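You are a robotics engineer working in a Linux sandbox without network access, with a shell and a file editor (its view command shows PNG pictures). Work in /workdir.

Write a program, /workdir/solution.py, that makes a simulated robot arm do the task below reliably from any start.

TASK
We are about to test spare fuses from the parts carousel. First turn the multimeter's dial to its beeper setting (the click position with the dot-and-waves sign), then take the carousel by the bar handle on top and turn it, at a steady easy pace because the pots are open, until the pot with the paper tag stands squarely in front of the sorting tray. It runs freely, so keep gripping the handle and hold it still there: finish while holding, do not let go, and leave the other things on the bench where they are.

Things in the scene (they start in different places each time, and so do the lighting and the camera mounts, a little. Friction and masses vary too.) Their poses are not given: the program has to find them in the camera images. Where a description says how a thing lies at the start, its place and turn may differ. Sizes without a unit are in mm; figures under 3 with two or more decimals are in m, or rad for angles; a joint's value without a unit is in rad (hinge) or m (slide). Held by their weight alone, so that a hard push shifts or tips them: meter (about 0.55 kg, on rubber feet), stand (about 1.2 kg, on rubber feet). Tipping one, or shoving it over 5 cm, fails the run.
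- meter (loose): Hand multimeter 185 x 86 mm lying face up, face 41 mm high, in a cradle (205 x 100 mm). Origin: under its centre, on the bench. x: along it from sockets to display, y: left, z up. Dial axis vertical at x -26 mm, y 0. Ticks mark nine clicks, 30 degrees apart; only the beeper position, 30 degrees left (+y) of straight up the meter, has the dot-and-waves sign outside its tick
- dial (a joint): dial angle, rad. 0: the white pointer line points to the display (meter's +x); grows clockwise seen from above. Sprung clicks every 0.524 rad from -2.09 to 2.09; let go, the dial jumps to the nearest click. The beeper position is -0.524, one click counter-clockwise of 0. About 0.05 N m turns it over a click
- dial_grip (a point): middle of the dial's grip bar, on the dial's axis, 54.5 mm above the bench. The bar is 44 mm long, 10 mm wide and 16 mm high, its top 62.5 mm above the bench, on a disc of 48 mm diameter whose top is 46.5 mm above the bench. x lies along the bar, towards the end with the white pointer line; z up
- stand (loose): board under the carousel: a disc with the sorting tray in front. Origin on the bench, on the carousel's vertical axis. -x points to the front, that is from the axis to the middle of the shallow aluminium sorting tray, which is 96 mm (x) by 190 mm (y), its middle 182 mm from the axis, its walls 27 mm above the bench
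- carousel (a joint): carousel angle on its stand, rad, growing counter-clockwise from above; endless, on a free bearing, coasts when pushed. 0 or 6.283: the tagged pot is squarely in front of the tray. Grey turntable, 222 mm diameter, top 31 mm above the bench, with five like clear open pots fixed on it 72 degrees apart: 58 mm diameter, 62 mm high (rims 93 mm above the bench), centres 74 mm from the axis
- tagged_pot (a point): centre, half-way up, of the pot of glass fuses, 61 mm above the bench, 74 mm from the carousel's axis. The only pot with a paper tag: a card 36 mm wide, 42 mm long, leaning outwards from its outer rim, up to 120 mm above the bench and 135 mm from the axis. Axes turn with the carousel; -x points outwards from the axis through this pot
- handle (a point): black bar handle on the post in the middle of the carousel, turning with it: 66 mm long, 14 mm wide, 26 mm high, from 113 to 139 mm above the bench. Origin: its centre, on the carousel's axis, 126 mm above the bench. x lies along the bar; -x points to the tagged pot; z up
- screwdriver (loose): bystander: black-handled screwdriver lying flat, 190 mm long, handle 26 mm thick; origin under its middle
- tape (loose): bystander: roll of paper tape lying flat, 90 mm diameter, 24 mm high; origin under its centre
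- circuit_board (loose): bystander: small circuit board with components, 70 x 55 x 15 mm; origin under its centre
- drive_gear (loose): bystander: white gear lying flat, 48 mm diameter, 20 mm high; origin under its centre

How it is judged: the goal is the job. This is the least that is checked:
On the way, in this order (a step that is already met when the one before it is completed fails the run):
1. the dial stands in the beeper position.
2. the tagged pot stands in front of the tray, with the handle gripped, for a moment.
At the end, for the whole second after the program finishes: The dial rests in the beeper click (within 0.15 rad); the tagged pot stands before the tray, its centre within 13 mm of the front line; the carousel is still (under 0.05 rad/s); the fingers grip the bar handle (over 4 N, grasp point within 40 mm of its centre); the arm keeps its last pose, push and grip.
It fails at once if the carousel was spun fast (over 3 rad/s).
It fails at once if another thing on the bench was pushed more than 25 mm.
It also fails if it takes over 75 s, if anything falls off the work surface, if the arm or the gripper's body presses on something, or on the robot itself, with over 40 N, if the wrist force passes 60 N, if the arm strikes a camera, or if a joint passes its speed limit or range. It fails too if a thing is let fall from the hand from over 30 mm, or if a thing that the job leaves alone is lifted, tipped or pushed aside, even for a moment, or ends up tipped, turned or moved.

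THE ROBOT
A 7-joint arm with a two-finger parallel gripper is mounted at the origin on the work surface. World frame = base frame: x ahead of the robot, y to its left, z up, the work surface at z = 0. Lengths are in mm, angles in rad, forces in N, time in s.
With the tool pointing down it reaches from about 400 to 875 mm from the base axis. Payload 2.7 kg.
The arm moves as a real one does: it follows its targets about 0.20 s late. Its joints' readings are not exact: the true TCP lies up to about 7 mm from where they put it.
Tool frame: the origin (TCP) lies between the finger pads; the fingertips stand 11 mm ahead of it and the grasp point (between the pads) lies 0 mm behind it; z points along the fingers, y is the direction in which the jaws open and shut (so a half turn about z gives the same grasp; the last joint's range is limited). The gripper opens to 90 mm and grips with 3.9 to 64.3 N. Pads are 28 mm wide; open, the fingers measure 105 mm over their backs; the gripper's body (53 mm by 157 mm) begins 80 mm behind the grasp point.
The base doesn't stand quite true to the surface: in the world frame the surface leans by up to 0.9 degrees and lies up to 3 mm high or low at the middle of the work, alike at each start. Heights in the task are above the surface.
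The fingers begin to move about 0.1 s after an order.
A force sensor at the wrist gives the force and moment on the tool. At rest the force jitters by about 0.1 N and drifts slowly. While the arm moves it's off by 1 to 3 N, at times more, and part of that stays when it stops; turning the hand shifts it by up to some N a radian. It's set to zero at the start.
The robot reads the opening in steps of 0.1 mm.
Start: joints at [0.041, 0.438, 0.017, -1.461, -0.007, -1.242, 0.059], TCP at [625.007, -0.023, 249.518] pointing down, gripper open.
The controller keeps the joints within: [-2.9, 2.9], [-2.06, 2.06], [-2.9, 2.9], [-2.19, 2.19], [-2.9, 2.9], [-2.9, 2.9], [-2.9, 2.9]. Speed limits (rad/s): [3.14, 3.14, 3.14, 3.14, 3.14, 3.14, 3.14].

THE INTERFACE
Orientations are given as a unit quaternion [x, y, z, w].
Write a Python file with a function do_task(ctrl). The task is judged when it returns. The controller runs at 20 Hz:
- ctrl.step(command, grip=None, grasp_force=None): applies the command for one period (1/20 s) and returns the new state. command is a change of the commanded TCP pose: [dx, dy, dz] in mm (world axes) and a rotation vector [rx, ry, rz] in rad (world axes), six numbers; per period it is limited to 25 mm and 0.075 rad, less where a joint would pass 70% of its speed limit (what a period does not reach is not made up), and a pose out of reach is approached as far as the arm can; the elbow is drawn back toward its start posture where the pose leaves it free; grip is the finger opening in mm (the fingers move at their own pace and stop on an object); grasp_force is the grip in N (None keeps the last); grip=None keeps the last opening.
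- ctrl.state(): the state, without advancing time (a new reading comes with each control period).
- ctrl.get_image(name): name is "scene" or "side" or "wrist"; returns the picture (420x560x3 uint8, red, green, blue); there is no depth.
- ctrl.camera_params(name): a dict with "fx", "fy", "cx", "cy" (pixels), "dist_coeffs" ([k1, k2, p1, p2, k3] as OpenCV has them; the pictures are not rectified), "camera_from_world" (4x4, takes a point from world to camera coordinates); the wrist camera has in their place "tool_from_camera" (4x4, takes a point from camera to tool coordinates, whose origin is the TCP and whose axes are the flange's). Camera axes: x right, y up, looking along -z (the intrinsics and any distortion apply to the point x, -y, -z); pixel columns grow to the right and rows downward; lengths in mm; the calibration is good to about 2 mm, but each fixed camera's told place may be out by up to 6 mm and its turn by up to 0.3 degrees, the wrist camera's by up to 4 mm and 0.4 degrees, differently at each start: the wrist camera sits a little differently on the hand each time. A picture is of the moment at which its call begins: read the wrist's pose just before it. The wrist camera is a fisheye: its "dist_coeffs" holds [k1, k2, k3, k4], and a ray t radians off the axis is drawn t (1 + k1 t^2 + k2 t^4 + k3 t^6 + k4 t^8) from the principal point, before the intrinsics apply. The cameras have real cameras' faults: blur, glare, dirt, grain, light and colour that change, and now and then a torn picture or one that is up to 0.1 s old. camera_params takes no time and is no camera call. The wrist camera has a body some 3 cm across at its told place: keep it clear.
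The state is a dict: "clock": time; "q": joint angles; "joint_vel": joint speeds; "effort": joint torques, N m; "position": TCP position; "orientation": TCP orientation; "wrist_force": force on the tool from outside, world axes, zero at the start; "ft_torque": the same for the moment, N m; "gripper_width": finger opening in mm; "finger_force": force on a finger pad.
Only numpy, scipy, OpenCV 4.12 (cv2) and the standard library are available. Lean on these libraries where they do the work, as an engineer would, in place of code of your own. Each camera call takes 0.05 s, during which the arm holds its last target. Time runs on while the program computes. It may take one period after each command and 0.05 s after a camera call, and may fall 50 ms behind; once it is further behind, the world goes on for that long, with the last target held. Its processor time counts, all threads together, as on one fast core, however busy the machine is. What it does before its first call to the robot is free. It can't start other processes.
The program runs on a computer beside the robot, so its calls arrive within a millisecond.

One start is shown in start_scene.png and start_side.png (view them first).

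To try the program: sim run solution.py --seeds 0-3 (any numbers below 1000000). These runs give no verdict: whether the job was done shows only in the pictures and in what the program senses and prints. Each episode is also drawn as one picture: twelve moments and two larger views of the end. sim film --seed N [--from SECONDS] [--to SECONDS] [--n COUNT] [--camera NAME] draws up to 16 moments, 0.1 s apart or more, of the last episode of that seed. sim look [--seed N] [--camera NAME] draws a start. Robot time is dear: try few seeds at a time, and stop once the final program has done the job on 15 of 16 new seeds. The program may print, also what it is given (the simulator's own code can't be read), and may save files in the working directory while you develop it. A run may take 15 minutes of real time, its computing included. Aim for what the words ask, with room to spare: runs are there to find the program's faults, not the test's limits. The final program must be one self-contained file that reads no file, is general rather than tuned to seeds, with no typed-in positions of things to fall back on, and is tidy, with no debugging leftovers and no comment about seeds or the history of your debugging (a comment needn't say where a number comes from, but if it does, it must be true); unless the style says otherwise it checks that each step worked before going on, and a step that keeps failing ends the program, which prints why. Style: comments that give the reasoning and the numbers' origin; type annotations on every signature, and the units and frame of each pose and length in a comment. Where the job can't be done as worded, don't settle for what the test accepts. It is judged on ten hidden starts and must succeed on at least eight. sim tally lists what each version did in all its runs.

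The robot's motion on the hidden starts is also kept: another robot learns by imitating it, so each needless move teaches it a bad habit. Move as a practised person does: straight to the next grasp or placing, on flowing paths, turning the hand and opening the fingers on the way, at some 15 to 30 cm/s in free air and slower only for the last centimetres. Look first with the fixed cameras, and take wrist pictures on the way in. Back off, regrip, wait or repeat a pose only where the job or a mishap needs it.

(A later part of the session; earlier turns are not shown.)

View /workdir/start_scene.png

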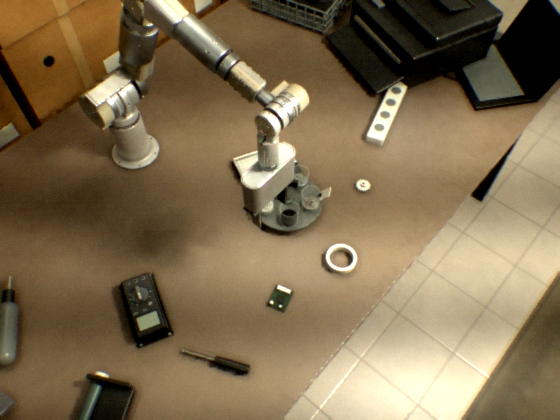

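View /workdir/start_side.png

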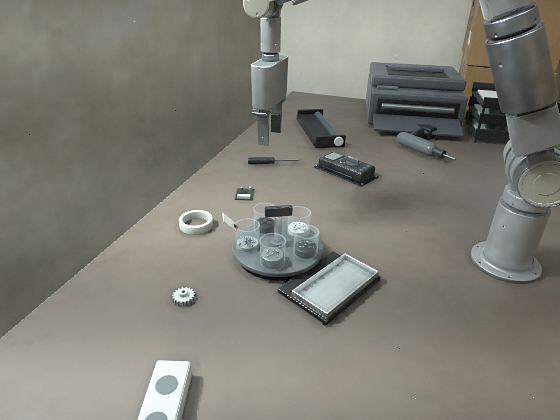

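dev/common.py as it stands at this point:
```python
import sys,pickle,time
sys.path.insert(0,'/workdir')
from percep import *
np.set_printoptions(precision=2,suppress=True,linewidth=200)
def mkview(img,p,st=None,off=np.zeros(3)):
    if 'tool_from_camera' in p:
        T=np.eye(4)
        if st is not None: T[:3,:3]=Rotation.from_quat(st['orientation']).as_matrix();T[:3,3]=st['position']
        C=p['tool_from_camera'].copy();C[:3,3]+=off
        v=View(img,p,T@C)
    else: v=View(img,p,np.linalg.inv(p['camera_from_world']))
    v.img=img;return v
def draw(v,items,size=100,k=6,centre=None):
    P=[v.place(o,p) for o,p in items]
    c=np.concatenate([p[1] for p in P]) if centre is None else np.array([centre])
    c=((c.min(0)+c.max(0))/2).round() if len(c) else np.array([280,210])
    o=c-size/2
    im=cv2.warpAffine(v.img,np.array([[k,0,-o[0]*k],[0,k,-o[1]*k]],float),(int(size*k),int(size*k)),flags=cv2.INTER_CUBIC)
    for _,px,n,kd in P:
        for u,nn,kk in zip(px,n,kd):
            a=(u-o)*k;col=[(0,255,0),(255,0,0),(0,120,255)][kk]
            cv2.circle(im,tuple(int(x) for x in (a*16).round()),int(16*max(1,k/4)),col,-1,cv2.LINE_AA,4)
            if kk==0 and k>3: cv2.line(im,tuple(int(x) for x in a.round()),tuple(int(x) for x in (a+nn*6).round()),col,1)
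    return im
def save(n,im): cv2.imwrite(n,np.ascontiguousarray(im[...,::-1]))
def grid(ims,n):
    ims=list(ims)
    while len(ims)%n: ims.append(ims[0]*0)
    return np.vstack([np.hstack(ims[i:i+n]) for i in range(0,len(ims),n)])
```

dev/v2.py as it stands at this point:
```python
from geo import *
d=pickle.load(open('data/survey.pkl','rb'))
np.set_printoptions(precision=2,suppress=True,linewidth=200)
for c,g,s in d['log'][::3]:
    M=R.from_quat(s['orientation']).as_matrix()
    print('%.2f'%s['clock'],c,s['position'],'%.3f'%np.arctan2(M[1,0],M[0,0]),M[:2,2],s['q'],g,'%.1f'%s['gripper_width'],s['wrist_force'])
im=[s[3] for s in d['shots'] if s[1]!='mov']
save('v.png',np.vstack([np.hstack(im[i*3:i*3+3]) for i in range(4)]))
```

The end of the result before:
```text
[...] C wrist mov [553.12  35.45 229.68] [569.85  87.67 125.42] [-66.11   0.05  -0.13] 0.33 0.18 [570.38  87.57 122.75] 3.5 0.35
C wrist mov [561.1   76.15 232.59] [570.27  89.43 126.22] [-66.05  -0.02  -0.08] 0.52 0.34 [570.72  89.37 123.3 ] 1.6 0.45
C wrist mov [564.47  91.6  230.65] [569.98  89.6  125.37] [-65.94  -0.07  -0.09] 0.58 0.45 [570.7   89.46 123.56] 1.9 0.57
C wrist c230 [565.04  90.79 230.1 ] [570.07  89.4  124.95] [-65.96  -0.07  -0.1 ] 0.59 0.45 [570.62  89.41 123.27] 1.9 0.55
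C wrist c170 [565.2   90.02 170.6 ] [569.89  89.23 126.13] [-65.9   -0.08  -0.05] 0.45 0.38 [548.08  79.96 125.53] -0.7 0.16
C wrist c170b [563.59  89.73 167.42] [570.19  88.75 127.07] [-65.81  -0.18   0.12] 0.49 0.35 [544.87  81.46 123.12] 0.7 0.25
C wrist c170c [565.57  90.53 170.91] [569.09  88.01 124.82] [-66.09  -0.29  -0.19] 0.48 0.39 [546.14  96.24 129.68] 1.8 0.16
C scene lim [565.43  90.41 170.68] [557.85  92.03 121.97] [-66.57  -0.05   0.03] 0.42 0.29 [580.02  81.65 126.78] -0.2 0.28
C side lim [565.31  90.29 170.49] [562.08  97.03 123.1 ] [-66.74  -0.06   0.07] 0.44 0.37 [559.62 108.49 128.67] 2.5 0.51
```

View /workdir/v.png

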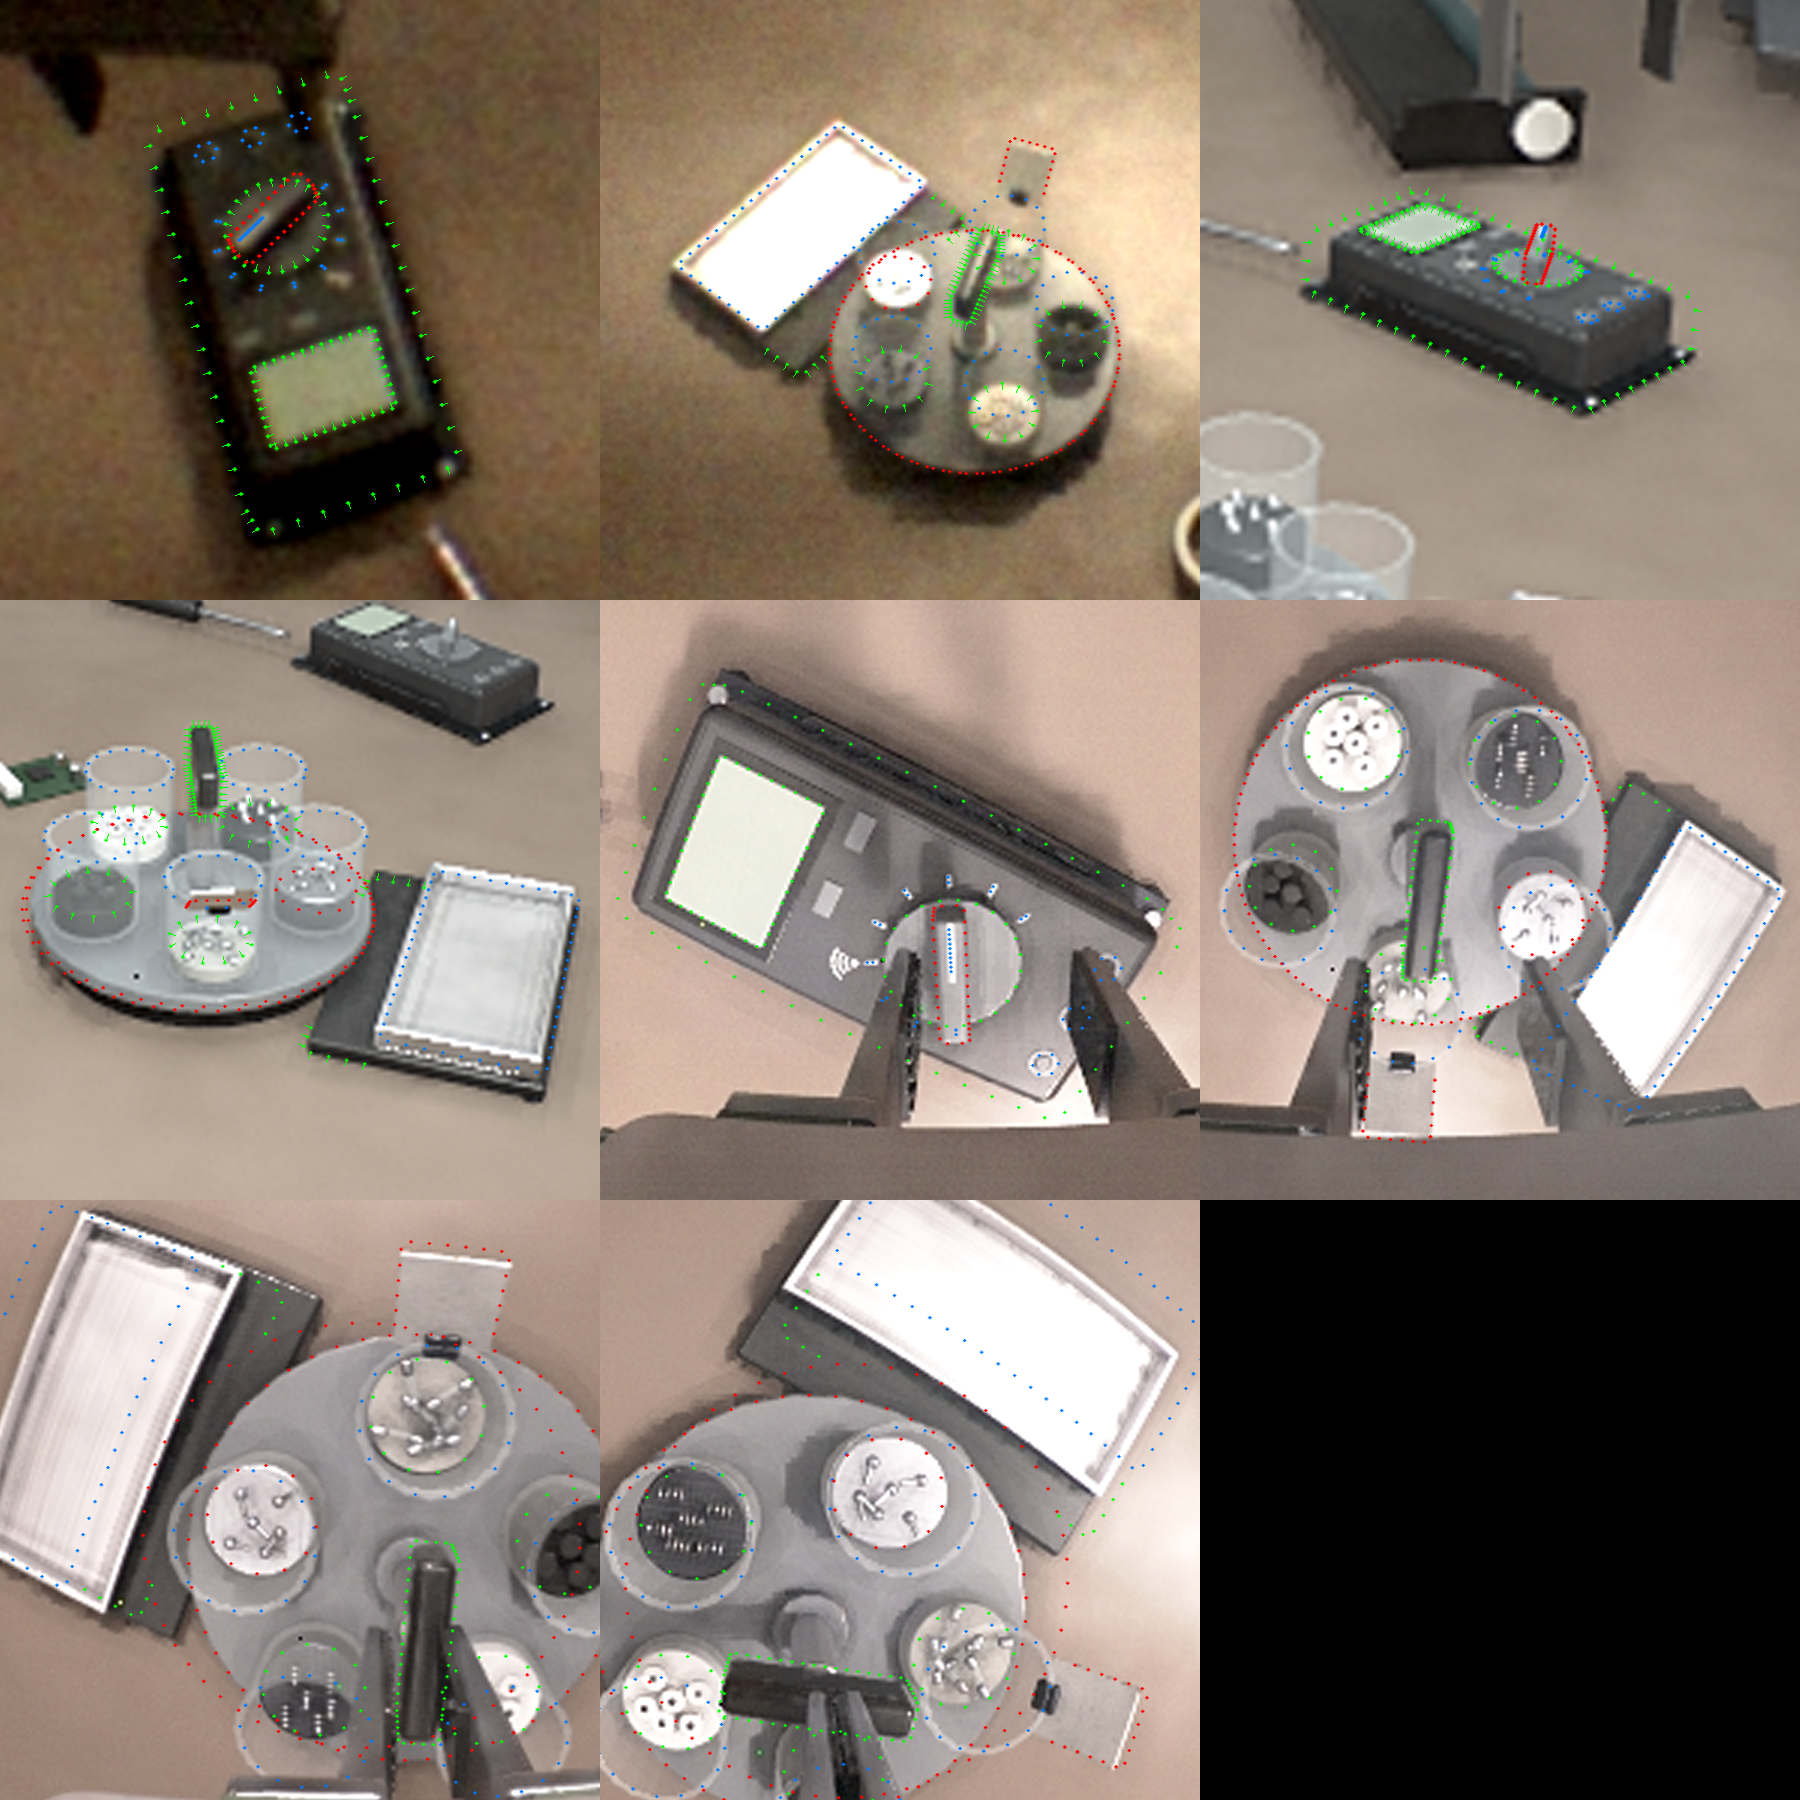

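```bash
cd /workdir; cat > dev/touch.py <<'E'
import pickle, os, numpy as np
def do_task(ctrl):
    cams={n:ctrl.camera_params(n) for n in('scene','side','wrist')}
    log=[];shots=[];tag='a'
    cur=np.array([625.007,-0.023,249.518,0.])
    def shot(n,tag):
        st=ctrl.state(); shots.append((n,tag,st,ctrl.get_image(n)))
    def go(t,T,grip=None,settle=8,force=None,stop=False):
        nonlocal cur
        a=cur.copy();t=np.array(t,float);N=int(T*20);f0=ctrl.state()['wrist_force'][2]
        for i in range(1,N+1+settle):
            u=min(1,i/N);u=u if stop else u*u*(3-2*u);p=a+(t-a)*u;d=p-cur;cur=p
            st=ctrl.step([d[0],d[1],d[2],0,0,d[3]],grip=grip,grasp_force=force);log.append((tag,cur.copy(),grip,st))
            if stop and st['wrist_force'][2]-f0>4:break
    D=np.radians;x,y=495.2,-319.8;a=D(-85.7)
    go([x,y,150,a],2.4,settle=10);shot('wrist','m150')
    go([x,y,110,a],.5,grip=44);shot('wrist','m110')
    go([x,y,88,a],.4,grip=2);shot('wrist','m88')
    tag='touch';go([x,y,58,a],2.5,stop=True);go(cur,.3,settle=0);shot('wrist','touch')
    z=ctrl.state()['position'][2]-11-62.5;print('dz',z)
    tag='a';go([x,y,80+z,a],.3,grip=44,settle=4);go([x,y,62+z,a],.4);shot('wrist','m62')
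    tag='grip';go(cur,.7,grip=0,force=10,settle=0)
    tag='turn';go([x,y,62+z,a+D(90)],1.4)
    tag='open';go(cur,.5,grip=40,settle=0);shot('wrist','done')
    tag='a';go([x,y,190,0],.8,settle=0);x,y=570,89.2;a=D(114)
    go([x,y,200,a],2.2,settle=10);shot('wrist','c200')
    go([x,y,163,a],.5,grip=2);shot('wrist','c163')
    tag='touch';go([x,y,138,a],2.,stop=True);go(cur,.3,settle=0);shot('wrist','touch2')
    z=ctrl.state()['position'][2]-11-139;print('dz',z)
    tag='a';go([x,y,156+z,a],.3,grip=44,settle=4);go([x,y,128+z,a],.5);shot('wrist','c128')
    tag='grip';go(cur,.7,grip=0,force=10,settle=0)
    tag='turn';go([x,y,128+z,D(182)],2.2,settle=14);shot('wrist','end');shot('side','end');shot('scene','end')
    pickle.dump(dict(cams=cams,log=log,shots=shots),open('data/touch.pkl','wb'))
E
sim run dev/touch.py --seeds 0; cat > dev/v2.py <<'E'
from common import *
d=pickle.load(open('data/touch.pkl','rb'))
for t,c,g,s in d['log'][::2]:
    if t=='a':continue
    M=Rotation.from_quat(s['orientation']).as_matrix()
    print(t,'%.2f'%s['clock'],c,s['position']-c[:3],'%.3f'%np.arctan2(M[1,0],M[0,0]),np.degrees(M[:2,2]).round(1),'%.1f %.1f'%(s['gripper_width'],s['finger_force']),s['wrist_force'].round(1),s['ft_torque'])
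off=np.array([3.4,-1.6,2.5])
for n,t,st,img in d['shots']:
    v=mkview(img,d['cams'][n],st,off)
    if t[0]=='m' or t in('touch','done'): p,s=fit(v,METER_FACE,np.array([495,-320,54.5,-.45,0,0]),(20,20,8,.2,.005,.005))
    else: p,s=fit(v,CAROUSEL,np.array([570,89,126,0.03 if t=='end' else -1.15,0,0]),(20,20,8,.2,.005,.005))
    print(n,t,st['position'],p[:3],np.degrees(p[3:]),round(s,2))
save('v.png',grid([s[3] for s in d['shots']],4))
E
python3 dev/v2.py
```

View /workdir/v.png

```text
seed 0: ran (22.92 s, 0.07 s of it while the program computed)
  peaks (forces smoothed over 0.04 s; joint_speed as a share of its limit): {'wrist_N': 30.86, 'joint_speed': 0.42}
  printed:
    dz 4.771160374922857
    dz 2.958256785350784
seed 0 drawn, picture: /workdir/pics/film_4_0.png
1 run
touch 4.80 [ 495.2 -319.8   87.4   -1.5] [-0.16  0.07 -0.05] -1.496 [-0.1  0. ] 2.0 0.0 [ 2.4 -3.3 -0.1] [-0.13 -0.07 -0.02]
touch 4.90 [ 495.2 -319.8   86.2   -1.5] [-0.19  0.09  0.72] -1.496 [-0.1  0. ] 2.0 0.0 [ 2.5 -3.3  0.1] [-0.12 -0.07 -0.03]
touch 5.00 [ 495.2 -319.8   85.    -1.5] [-0.16  0.04  1.35] -1.496 [-0.1  0. ] 2.0 0.0 [ 2.4 -3.4  0.1] [-0.12 -0.08 -0.03]
touch 5.10 [ 495.2 -319.8   83.8   -1.5] [-0.09  0.05  1.85] -1.496 [-0.  0.] 2.0 0.0 [ 2.2 -3.3 -0.2] [-0.13 -0.08 -0.03]
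touch 5.20 [ 495.2 -319.8   82.6   -1.5] [ 0.02 -0.    2.35] -1.496 [ 0. -0.] 2.0 0.0 [ 2.3 -3.6 -0.1] [-0.13 -0.08 -0.02]
touch 5.30 [ 495.2 -319.8   81.4   -1.5] [ 0.15 -0.07  2.86] -1.496 [ 0. -0.] 2.0 0.0 [ 2.5 -3.4 -0. ] [-0.13 -0.08 -0.02]
touch 5.40 [ 495.2 -319.8   80.2   -1.5] [ 0.28 -0.13  3.38] -1.496 [ 0.1 -0. ] 2.0 0.0 [ 2.3 -3.1 -0.2] [-0.12 -0.07 -0.02]
touch 5.50 [ 495.2 -319.8   79.    -1.5] [ 0.32 -0.17  3.43] -1.496 [ 0.1 -0.1] 2.0 0.0 [ 2.2 -3.5  0. ] [-0.12 -0.08 -0.03]
touch 5.60 [ 495.2 -319.8   77.8   -1.5] [ 0.17 -0.08  2.94] -1.496 [ 0.1 -0. ] 2.0 0.0 [ 2.3 -3.4  0.1] [-0.12 -0.07 -0.02]
touch 5.70 [ 495.2 -319.8   76.6   -1.5] [ 0.06 -0.03  2.61] -1.496 [ 0. -0.] 2.0 0.0 [ 2.4 -3.4  0.1] [-0.13 -0.08 -0.02]
touch 5.80 [ 495.2 -319.8   76.    -1.5] [ 0.08 -0.1   2.6 ] -1.496 [ 0. -0.] 2.0 4.5 [ 0.8 -1.3  9.4] [ 0.27  0.33 -0.03]
touch 5.90 [ 495.2 -319.8   76.    -1.5] [ 0.09 -0.16  2.47] -1.496 [-0. -0.] 2.0 7.3 [-0.1 -0.2 15.5] [ 0.53  0.55 -0.05]
touch 6.00 [ 495.2 -319.8   76.    -1.5] [ 0.13 -0.16  2.37] -1.496 [-0.  0.] 2.0 10.0 [-1.2  1.2 21.2] [ 0.83  0.87 -0.04]
grip 7.50 [ 495.2  -319.8    66.77   -1.5 ] [ 0.05 -0.01  0.45] -1.496 [ 0. -0.] 44.0 0.0 [ 2.6 -3.5  0. ] [-0.13 -0.08 -0.02]
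grip 7.60 [ 495.2  -319.8    66.77   -1.5 ] [ 0.02 -0.    0.21] -1.496 [ 0. -0.] 41.4 0.0 [ 2.6 -3.3 -0. ] [-0.12 -0.09 -0.03]
grip 7.70 [ 495.2  -319.8    66.77   -1.5 ] [-0.65 -0.25  0.02] -1.496 [-0.1 -0. ] 31.0 2.0 [-2.2 -2.7  4.5] [-0.02  0.91 -0.02]
grip 7.80 [ 495.2  -319.8    66.77   -1.5 ] [-1.67 -0.98 -0.18] -1.497 [-0.1 -0. ] 19.2 2.5 [-3.  -2.4  5.8] [-0.01  1.12 -0.04]
grip 7.90 [ 495.2  -319.8    66.77   -1.5 ] [-1.72 -1.36 -0.22] -1.497 [-0.1 -0.1] 9.9 10.0 [-0.4 -4.7  5.3] [-0.55  0.57 -0.03]
grip 8.00 [ 495.2  -319.8    66.77   -1.5 ] [-1.69 -1.38 -0.25] -1.497 [-0.2 -0.1] 9.9 10.0 [-2.5 -3.4  8.3] [-0.17  1.01 -0.04]
grip 8.10 [ 495.2  -319.8    66.77   -1.5 ] [-1.69 -1.39 -0.29] -1.497 [-0.2 -0.1] 9.9 10.0 [-3.7 -2.  11.2] [ 0.11  1.31 -0.03]
turn 8.20 [ 495.2  -319.8    66.77   -1.49] [-1.66 -1.42 -0.3 ] -1.497 [-0.2 -0.1] 9.9 10.0 [-5.1 -1.1 13.8] [ 0.35  1.61 -0.05]
turn 8.30 [ 495.2  -319.8    66.77   -1.45] [-1.64 -1.44 -0.35] -1.496 [-0.2 -0.1] 9.9 10.0 [-6.5  0.5 18.3] [ 0.72  1.94 -0.07]
turn 8.40 [ 495.2  -319.8    66.77   -1.36] [-1.67 -1.56 -0.79] -1.476 [-0.2 -0. ] 9.9 10.0 [-5.7 -0.4 20.4] [ 0.5   1.69 -0.13]
turn 8.50 [ 495.2  -319.8    66.77   -1.25] [-1.72 -1.8  -1.7 ] -1.425 [-0.3 -0. ] 9.9 10.0 [-3.8 -1.4 20.1] [ 0.24  1.3  -0.1 ]
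turn 8.60 [ 495.2  -319.8    66.77   -1.11] [-1.81 -1.86 -1.82] -1.343 [-0.4 -0. ] 9.9 10.0 [-3.7 -1.8 20.2] [ 0.18  1.29 -0.08]
turn 8.70 [ 495.2  -319.8    66.77   -0.96] [-1.94 -1.91 -1.8 ] -1.233 [-0.4  0. ] 9.9 10.0 [-3.  -2.6 19.5] [-0.04  1.06 -0.05]
turn 8.80 [ 495.2  -319.8    66.77   -0.79] [-2.08 -2.01 -1.82] -1.102 [-0.4  0. ] 9.9 10.0 [-2.9 -1.7 19.4] [-0.08  1.13 -0.03]
turn 8.90 [ 495.2  -319.8    66.77   -0.63] [-2.21 -2.08 -1.85] -0.960 [-0.4  0. ] 9.9 10.0 [-3.5 -2.1 19.1] [-0.1   1.18 -0.14]
turn 9.00 [ 495.2  -319.8    66.77   -0.46] [-2.33 -2.21 -1.87] -0.813 [-0.4  0. ] 9.9 10.0 [-4.1 -2.1 18.9] [-0.17  1.2  -0.07]
turn 9.10 [ 495.2  -319.8    66.77   -0.31] [-2.45 -2.35 -1.89] -0.664 [-0.5  0. ] 9.9 10.0 [-4.8 -1.7 19.1] [-0.24  1.28 -0.03]
turn 9.20 [ 495.2  -319.8    66.77   -0.17] [-2.55 -2.5  -1.9 ] -0.515 [-0.5  0. ] 9.9 10.0 [-5.  -2.  18.4] [-0.23  1.4   0.  ]
turn 9.30 [ 495.2  -319.8    66.77   -0.06] [-2.61 -2.62 -1.93] -0.372 [-0.4  0. ] 9.9 10.0 [-6.1 -1.5 19.3] [-0.26  1.53 -0.08]
turn 9.40 [ 495.2  -319.8    66.77    0.02] [-2.66 -2.76 -1.95] -0.242 [-0.4  0. ] 9.9 10.0 [-7.6 -1.3 20.7] [-0.28  1.7  -0.04]
turn 9.50 [ 495.2  -319.8    66.77    0.07] [-2.68 -2.86 -1.96] -0.135 [-0.4  0. ] 9.9 10.0 [-7.9 -1.1 20. ] [-0.32  1.78 -0.01]
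turn 9.60 [ 495.2  -319.8    66.77    0.08] [-2.69 -2.95 -1.98] -0.059 [-0.4 -0. ] 9.9 10.0 [-7.5 -1.7 20.5] [-0.39  1.84  0.02]
turn 9.70 [ 495.2  -319.8    66.77    0.08] [-2.71 -2.99 -1.99] -0.016 [-0.4 -0. ] 9.9 10.1 [-8.  -1.8 19.5] [-0.46  1.83  0.03]
turn 9.80 [ 495.2  -319.8    66.77    0.08] [-2.69 -2.99 -1.98] 0.006 [-0.4 -0. ] 9.9 10.1 [-8.7 -3.1 19.3] [-0.74  1.94  0.03]
turn 9.90 [ 495.2  -319.8    66.77    0.08] [-2.72 -2.96 -1.96] 0.017 [-0.4 -0.1] 9.9 10.0 [-5.2 -4.3 17.4] [-1.05  1.17  0.04]
open 10.00 [ 495.2  -319.8    66.77    0.08] [-2.76 -2.92 -2.02] 0.021 [-0.4 -0.1] 9.9 10.1 [-3.1 -5.2 20.4] [-1.21  0.74  0.05]
open 10.10 [ 495.2  -319.8    66.77    0.08] [-2.52 -1.78 -2.35] 0.021 [-0.3 -0. ] 12.6 1.0 [-1.5 -2.2  1.7] [-0.47  0.36  0.02]
open 10.20 [ 495.2  -319.8    66.77    0.08] [-2.03  1.48 -2.77] 0.022 [-0.2  0.2] 22.9 0.0 [-0.3  0.6 -0.4] [0.04 0.02 0.01]
open 10.30 [ 495.2  -319.8    66.77    0.08] [-2.18  2.05 -2.47] 0.022 [-0.3  0.2] 34.7 0.0 [-0.  -0.2  0.1] [-0.    0.01 -0.  ]
open 10.40 [ 495.2  -319.8    66.77    0.08] [-1.31  1.17 -1.32] 0.021 [-0.1  0.1] 39.3 0.0 [-0.3  0.2  0.1] [-0.  0.  0.]
touch 15.05 [570.    89.2  162.38   1.99] [-1.43 -0.29 -0.1 ] 1.934 [-0.1 -0. ] 2.0 0.0 [-3.7 -3.7  0.3] [-0.11  0.14  0.03]
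touch 15.15 [570.    89.2  161.12   1.99] [-1.97 -0.41  0.5 ] 1.934 [-0.2 -0.1] 2.0 0.0 [-4.  -3.4  0.2] [-0.12  0.14  0.04]
touch 15.25 [570.    89.2  159.88   1.99] [-2.3  -0.43  0.73] 1.934 [-0.2 -0.1] 2.0 0.0 [-3.6 -3.4  0.2] [-0.11  0.14  0.04]
touch 15.35 [570.    89.2  158.62   1.99] [-1.82 -0.38  1.15] 1.934 [-0.2 -0. ] 2.0 0.0 [-3.6 -3.8  0. ] [-0.12  0.13  0.03]
touch 15.45 [570.    89.2  157.38   1.99] [-0.93 -0.22  1.78] 1.934 [-0.1 -0. ] 2.0 0.0 [-3.5 -3.4  0.2] [-0.11  0.13  0.03]
touch 15.55 [570.    89.2  156.12   1.99] [-0.51 -0.12  2.08] 1.934 [-0.1 -0. ] 2.0 0.0 [-3.8 -3.9 -0. ] [-0.12  0.13  0.02]
touch 15.65 [570.    89.2  154.88   1.99] [-0.32 -0.06  2.21] 1.934 [-0. -0.] 2.0 0.0 [-3.3 -3.9  0. ] [-0.12  0.13  0.03]
touch 15.75 [570.    89.2  153.62   1.99] [-0.18 -0.03  2.3 ] 1.934 [-0. -0.] 2.0 0.0 [-3.3 -3.6  0. ] [-0.12  0.14  0.04]
touch 15.85 [570.    89.2  152.38   1.99] [-0.1  -0.01  2.35] 1.934 [-0.  0.] 2.0 0.0 [-3.6 -3.4  0.1] [-0.11  0.13  0.03]
touch 15.95 [570.    89.2  151.12   1.99] [-0.06 -0.    2.39] 1.934 [-0.  0.] 2.0 0.0 [-3.6 -3.2  0.1] [-0.11  0.13  0.03]
touch 16.05 [570.    89.2  150.5    1.99] [-0.01 -0.01  2.55] 1.934 [-0. -0.] 2.0 3.8 [-6.2 -3.3  7.9] [-0.12  0.69  0.02]
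touch 16.15 [570.    89.2  150.5    1.99] [0.01 0.   2.49] 1.934 [ 0. -0.] 2.0 6.1 [-7.8 -3.2 12.4] [-0.12  1.07  0.03]
touch 16.25 [570.    89.2  150.5    1.99] [ 0.02 -0.    2.48] 1.934 [ 0. -0.] 2.0 6.7 [-8.3 -3.2 13.6] [-0.12  1.19  0.02]
grip 17.85 [570.    89.2  130.96   1.99] [-0.09 -0.02  0.18] 1.934 [-0. -0.] 44.0 0.0 [-3.8 -3.3 -0.2] [-0.11  0.14  0.04]
grip 17.95 [570.    89.2  130.96   1.99] [-0.33 -0.08 -0.06] 1.934 [-0. -0.] 41.4 0.0 [-3.7 -3.3  0.1] [-0.11  0.13  0.04]
grip 18.05 [570.    89.2  130.96   1.99] [-0.64 -0.12 -0.3 ] 1.934 [-0.1 -0. ] 31.0 0.0 [-3.6 -3.5  0.1] [-0.12  0.13  0.03]
grip 18.15 [570.    89.2  130.96   1.99] [-0.96 -0.21 -0.55] 1.934 [-0.1 -0. ] 19.2 0.0 [-3.6 -3.5  0.1] [-0.11  0.12  0.03]
grip 18.25 [570.    89.2  130.96   1.99] [-0.62 -0.36 -0.63] 1.934 [-0. -0.] 14.0 9.9 [-0.9 -4.7  0. ] [-0.34 -0.62  0.09]
grip 18.35 [570.    89.2  130.96   1.99] [-0.6  -0.45 -0.64] 1.935 [ 0. -0.] 14.0 10.0 [ 0.5 -3.8  2.1] [-0.15 -0.84 -0.19]
grip 18.45 [570.    89.2  130.96   1.99] [-0.58 -0.44 -0.65] 1.934 [ 0. -0.] 14.0 10.0 [-1.6 -4.1  1.8] [-0.14 -0.41  0.15]
turn 18.55 [570.    89.2  130.96   1.99] [-0.57 -0.43 -0.65] 1.933 [ 0. -0.] 14.0 10.0 [-3.5 -4.5  2.6] [-0.27 -0.03  0.01]
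turn 18.65 [570.    89.2  130.96   2.01] [-0.56 -0.42 -0.65] 1.934 [ 0. -0.] 14.0 10.0 [-5.2 -4.7  2.9] [-0.34  0.33  0.03]
turn 18.75 [570.    89.2  130.96   2.03] [-0.54 -0.42 -0.64] 1.941 [-0. -0.] 14.0 10.0 [-4.9 -5.1  1.7] [-0.37  0.25  0.03]
turn 18.85 [570.    89.2  130.96   2.07] [-0.54 -0.42 -0.63] 1.957 [-0. -0.] 14.0 10.0 [-4.7 -4.8  0.4] [-0.36  0.19  0.02]
turn 18.95 [570.    89.2  130.96   2.12] [-0.56 -0.42 -0.64] 1.983 [-0. -0.] 14.0 10.0 [-4.  -4.8  0. ] [-0.37  0.11  0.02]
turn 19.05 [570.    89.2  130.96   2.18] [-0.54 -0.39 -0.65] 2.018 [-0.1  0. ] 14.0 10.0 [-4.7 -6.2  2.9] [-0.6   0.22  0.03]
turn 19.15 [570.    89.2  130.96   2.24] [-0.52 -0.42 -0.69] 2.064 [-0.1  0. ] 14.0 10.0 [-7.7 -5.9  9.4] [-0.51  0.77  0.02]
turn 19.25 [570.    89.2  130.96   2.31] [-0.49 -0.41 -0.76] 2.121 [-0.3 -0. ] 14.0 10.0 [-11.2  -5.8  15.5] [-0.56  1.44  0.01]
turn 19.35 [570.    89.2  130.96   2.38] [-0.46 -0.42 -0.85] 2.184 [-0.4 -0. ] 14.0 10.0 [-13.6  -6.6  19.9] [-0.6   2.16  0.02]
turn 19.45 [570.    89.2  130.96   2.46] [-0.44 -0.42 -0.86] 2.253 [-0.5 -0. ] 14.0 10.0 [-15.7  -6.5  18. ] [-0.7   2.53  0.03]
turn 19.55 [570.    89.2  130.96   2.54] [-0.44 -0.45 -0.86] 2.326 [-0.5 -0. ] 14.0 10.0 [-15.2  -7.2  17.6] [-0.71  2.53  0.02]
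turn 19.65 [570.    89.2  130.96   2.62] [-0.43 -0.46 -0.87] 2.404 [-0.5 -0. ] 14.0 10.0 [-14.7  -6.9  17.8] [-0.71  2.45  0.02]
turn 19.75 [570.    89.2  130.96   2.7 ] [-0.41 -0.45 -0.87] 2.483 [-0.5 -0. ] 14.0 10.0 [-14.7  -7.8  17.5] [-0.71  2.39  0.03]
turn 19.85 [570.    89.2  130.96   2.78] [-0.4  -0.47 -0.88] 2.563 [-0.5 -0. ] 14.0 10.0 [-14.2  -8.2  16.7] [-0.73  2.36  0.02]
turn 19.95 [570.    89.2  130.96   2.86] [-0.39 -0.48 -0.9 ] 2.642 [-0.5 -0. ] 14.0 10.0 [-13.8  -8.5  17.6] [-0.72  2.36  0.02]
turn 20.05 [570.    89.2  130.96   2.93] [-0.38 -0.46 -0.9 ] 2.719 [-0.5 -0. ] 14.0 10.0 [-13.5  -8.5  16.8] [-0.75  2.34  0.02]
turn 20.15 [570.    89.2  130.96   2.99] [-0.37 -0.48 -0.91] 2.793 [-0.5 -0. ] 14.0 10.0 [-12.9  -8.8  17.7] [-0.76  2.34  0.02]
turn 20.25 [570.    89.2  130.96   3.05] [-0.36 -0.48 -0.92] 2.862 [-0.5 -0. ] 14.0 10.0 [-12.8  -8.5  16.7] [-0.79  2.3   0.01]
turn 20.35 [570.    89.2  130.96   3.1 ] [-0.34 -0.48 -0.93] 2.925 [-0.5 -0. ] 14.0 10.0 [-12.8  -8.5  17.2] [-0.82  2.33  0.01]
turn 20.45 [570.    89.2  130.96   3.13] [-0.34 -0.47 -0.95] 2.981 [-0.5 -0. ] 14.0 10.0 [-12.5  -8.3  16.9] [-0.85  2.32  0.03]
turn 20.55 [570.    89.2  130.96   3.16] [-0.34 -0.48 -0.94] 3.028 [-0.5 -0. ] 14.0 10.0 [-12.4  -8.6  17.4] [-0.89  2.36  0.01]
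turn 20.65 [570.    89.2  130.96   3.17] [-0.33 -0.47 -0.95] 3.064 [-0.5 -0. ] 14.0 10.0 [-12.2  -8.7  17.4] [-0.92  2.37  0.02]
turn 20.75 [570.    89.2  130.96   3.18] [-0.34 -0.47 -0.96] 3.090 [-0.5 -0. ] 14.0 10.0 [-12.5  -8.7  17.5] [-0.94  2.37  0.02]
turn 20.85 [570.    89.2  130.96   3.18] [-0.33 -0.47 -0.96] 3.104 [-0.5 -0. ] 14.0 10.0 [-12.3  -8.8  17.8] [-0.94  2.37  0.02]
turn 20.95 [570.    89.2  130.96   3.18] [-0.33 -0.48 -0.95] 3.110 [-0.5  0. ] 14.0 10.0 [-12.4  -8.7  17.6] [-0.95  2.38  0.01]
turn 21.05 [570.    89.2  130.96   3.18] [-0.32 -0.48 -0.97] 3.112 [-0.5 -0. ] 14.0 10.0 [-12.4  -8.7  17.7] [-0.95  2.39  0.01]
turn 21.15 [570.    89.2  130.96   3.18] [-0.33 -0.47 -0.96] 3.113 [-0.5 -0. ] 14.0 10.0 [-12.3  -8.6  17.6] [-0.95  2.38  0.01]
turn 21.25 [570.    89.2  130.96   3.18] [-0.33 -0.48 -0.96] 3.114 [-0.5 -0. ] 14.0 10.0 [-12.3  -8.7  17.6] [-0.95  2.37  0.01]
turn 21.35 [570.    89.2  130.96   3.18] [-0.33 -0.47 -0.97] 3.114 [-0.5 -0. ] 14.0 10.0 [-12.4  -8.8  17.6] [-0.96  2.38  0.01]
wrist m150 [ 495.87 -320.16  148.36] [ 495.71 -319.56   53.59] [-25.65  -0.01  -0.05] 0.96
wrist m110 [ 495.3  -319.9   110.34] [ 494.98 -319.66   55.11] [-25.65  -0.    -0.06] 0.87
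wrist m88 [ 495.13 -319.82   87.89] [ 494.81 -319.7    55.59] [-25.68   0.    -0.08] 0.9
wrist touch [ 495.35 -319.99   78.32] [ 494.73 -319.75   55.72] [-25.66  -0.    -0.09] 0.89
wrist m62 [ 495.26 -319.82   67.64] [ 495.93 -321.24   52.99] [-27.82   0.01  -0.  ] 0.23
wrist done [ 494.31 -318.94   65.96] [ 491.85 -322.96   55.64] [-26.14  -0.02  -0.  ] 0.74
wrist c200 [570.01  88.49 200.23] [568.93  88.81 126.32] [-65.99  -0.2    0.02] 0.66
wrist c163 [569.35  89.08 162.91] [568.96  88.58 126.69] [-66.13  -0.08  -0.03] 0.56
wrist touch2 [570.01  89.2  152.97] [568.97  88.51 126.41] [-66.11  -0.03  -0.03] 0.55
wrist c128 [570.16  89.23 131.42] [569.26  88.89 126.49] [-65.94  -0.15   0.05] 0.55
wrist end [569.67  88.74 130.  ] [569.87  87.99 127.01] [-1.72 -0.02 -0.05] 0.48
side end [569.67  88.73 130.  ] [565.09  87.98 118.65] [-0.84 -0.04  0.11] 0.43
scene end [569.67  88.72 129.99] [558.03  92.09 122.96] [-2.68 -0.01 -0.01] 0.38
```

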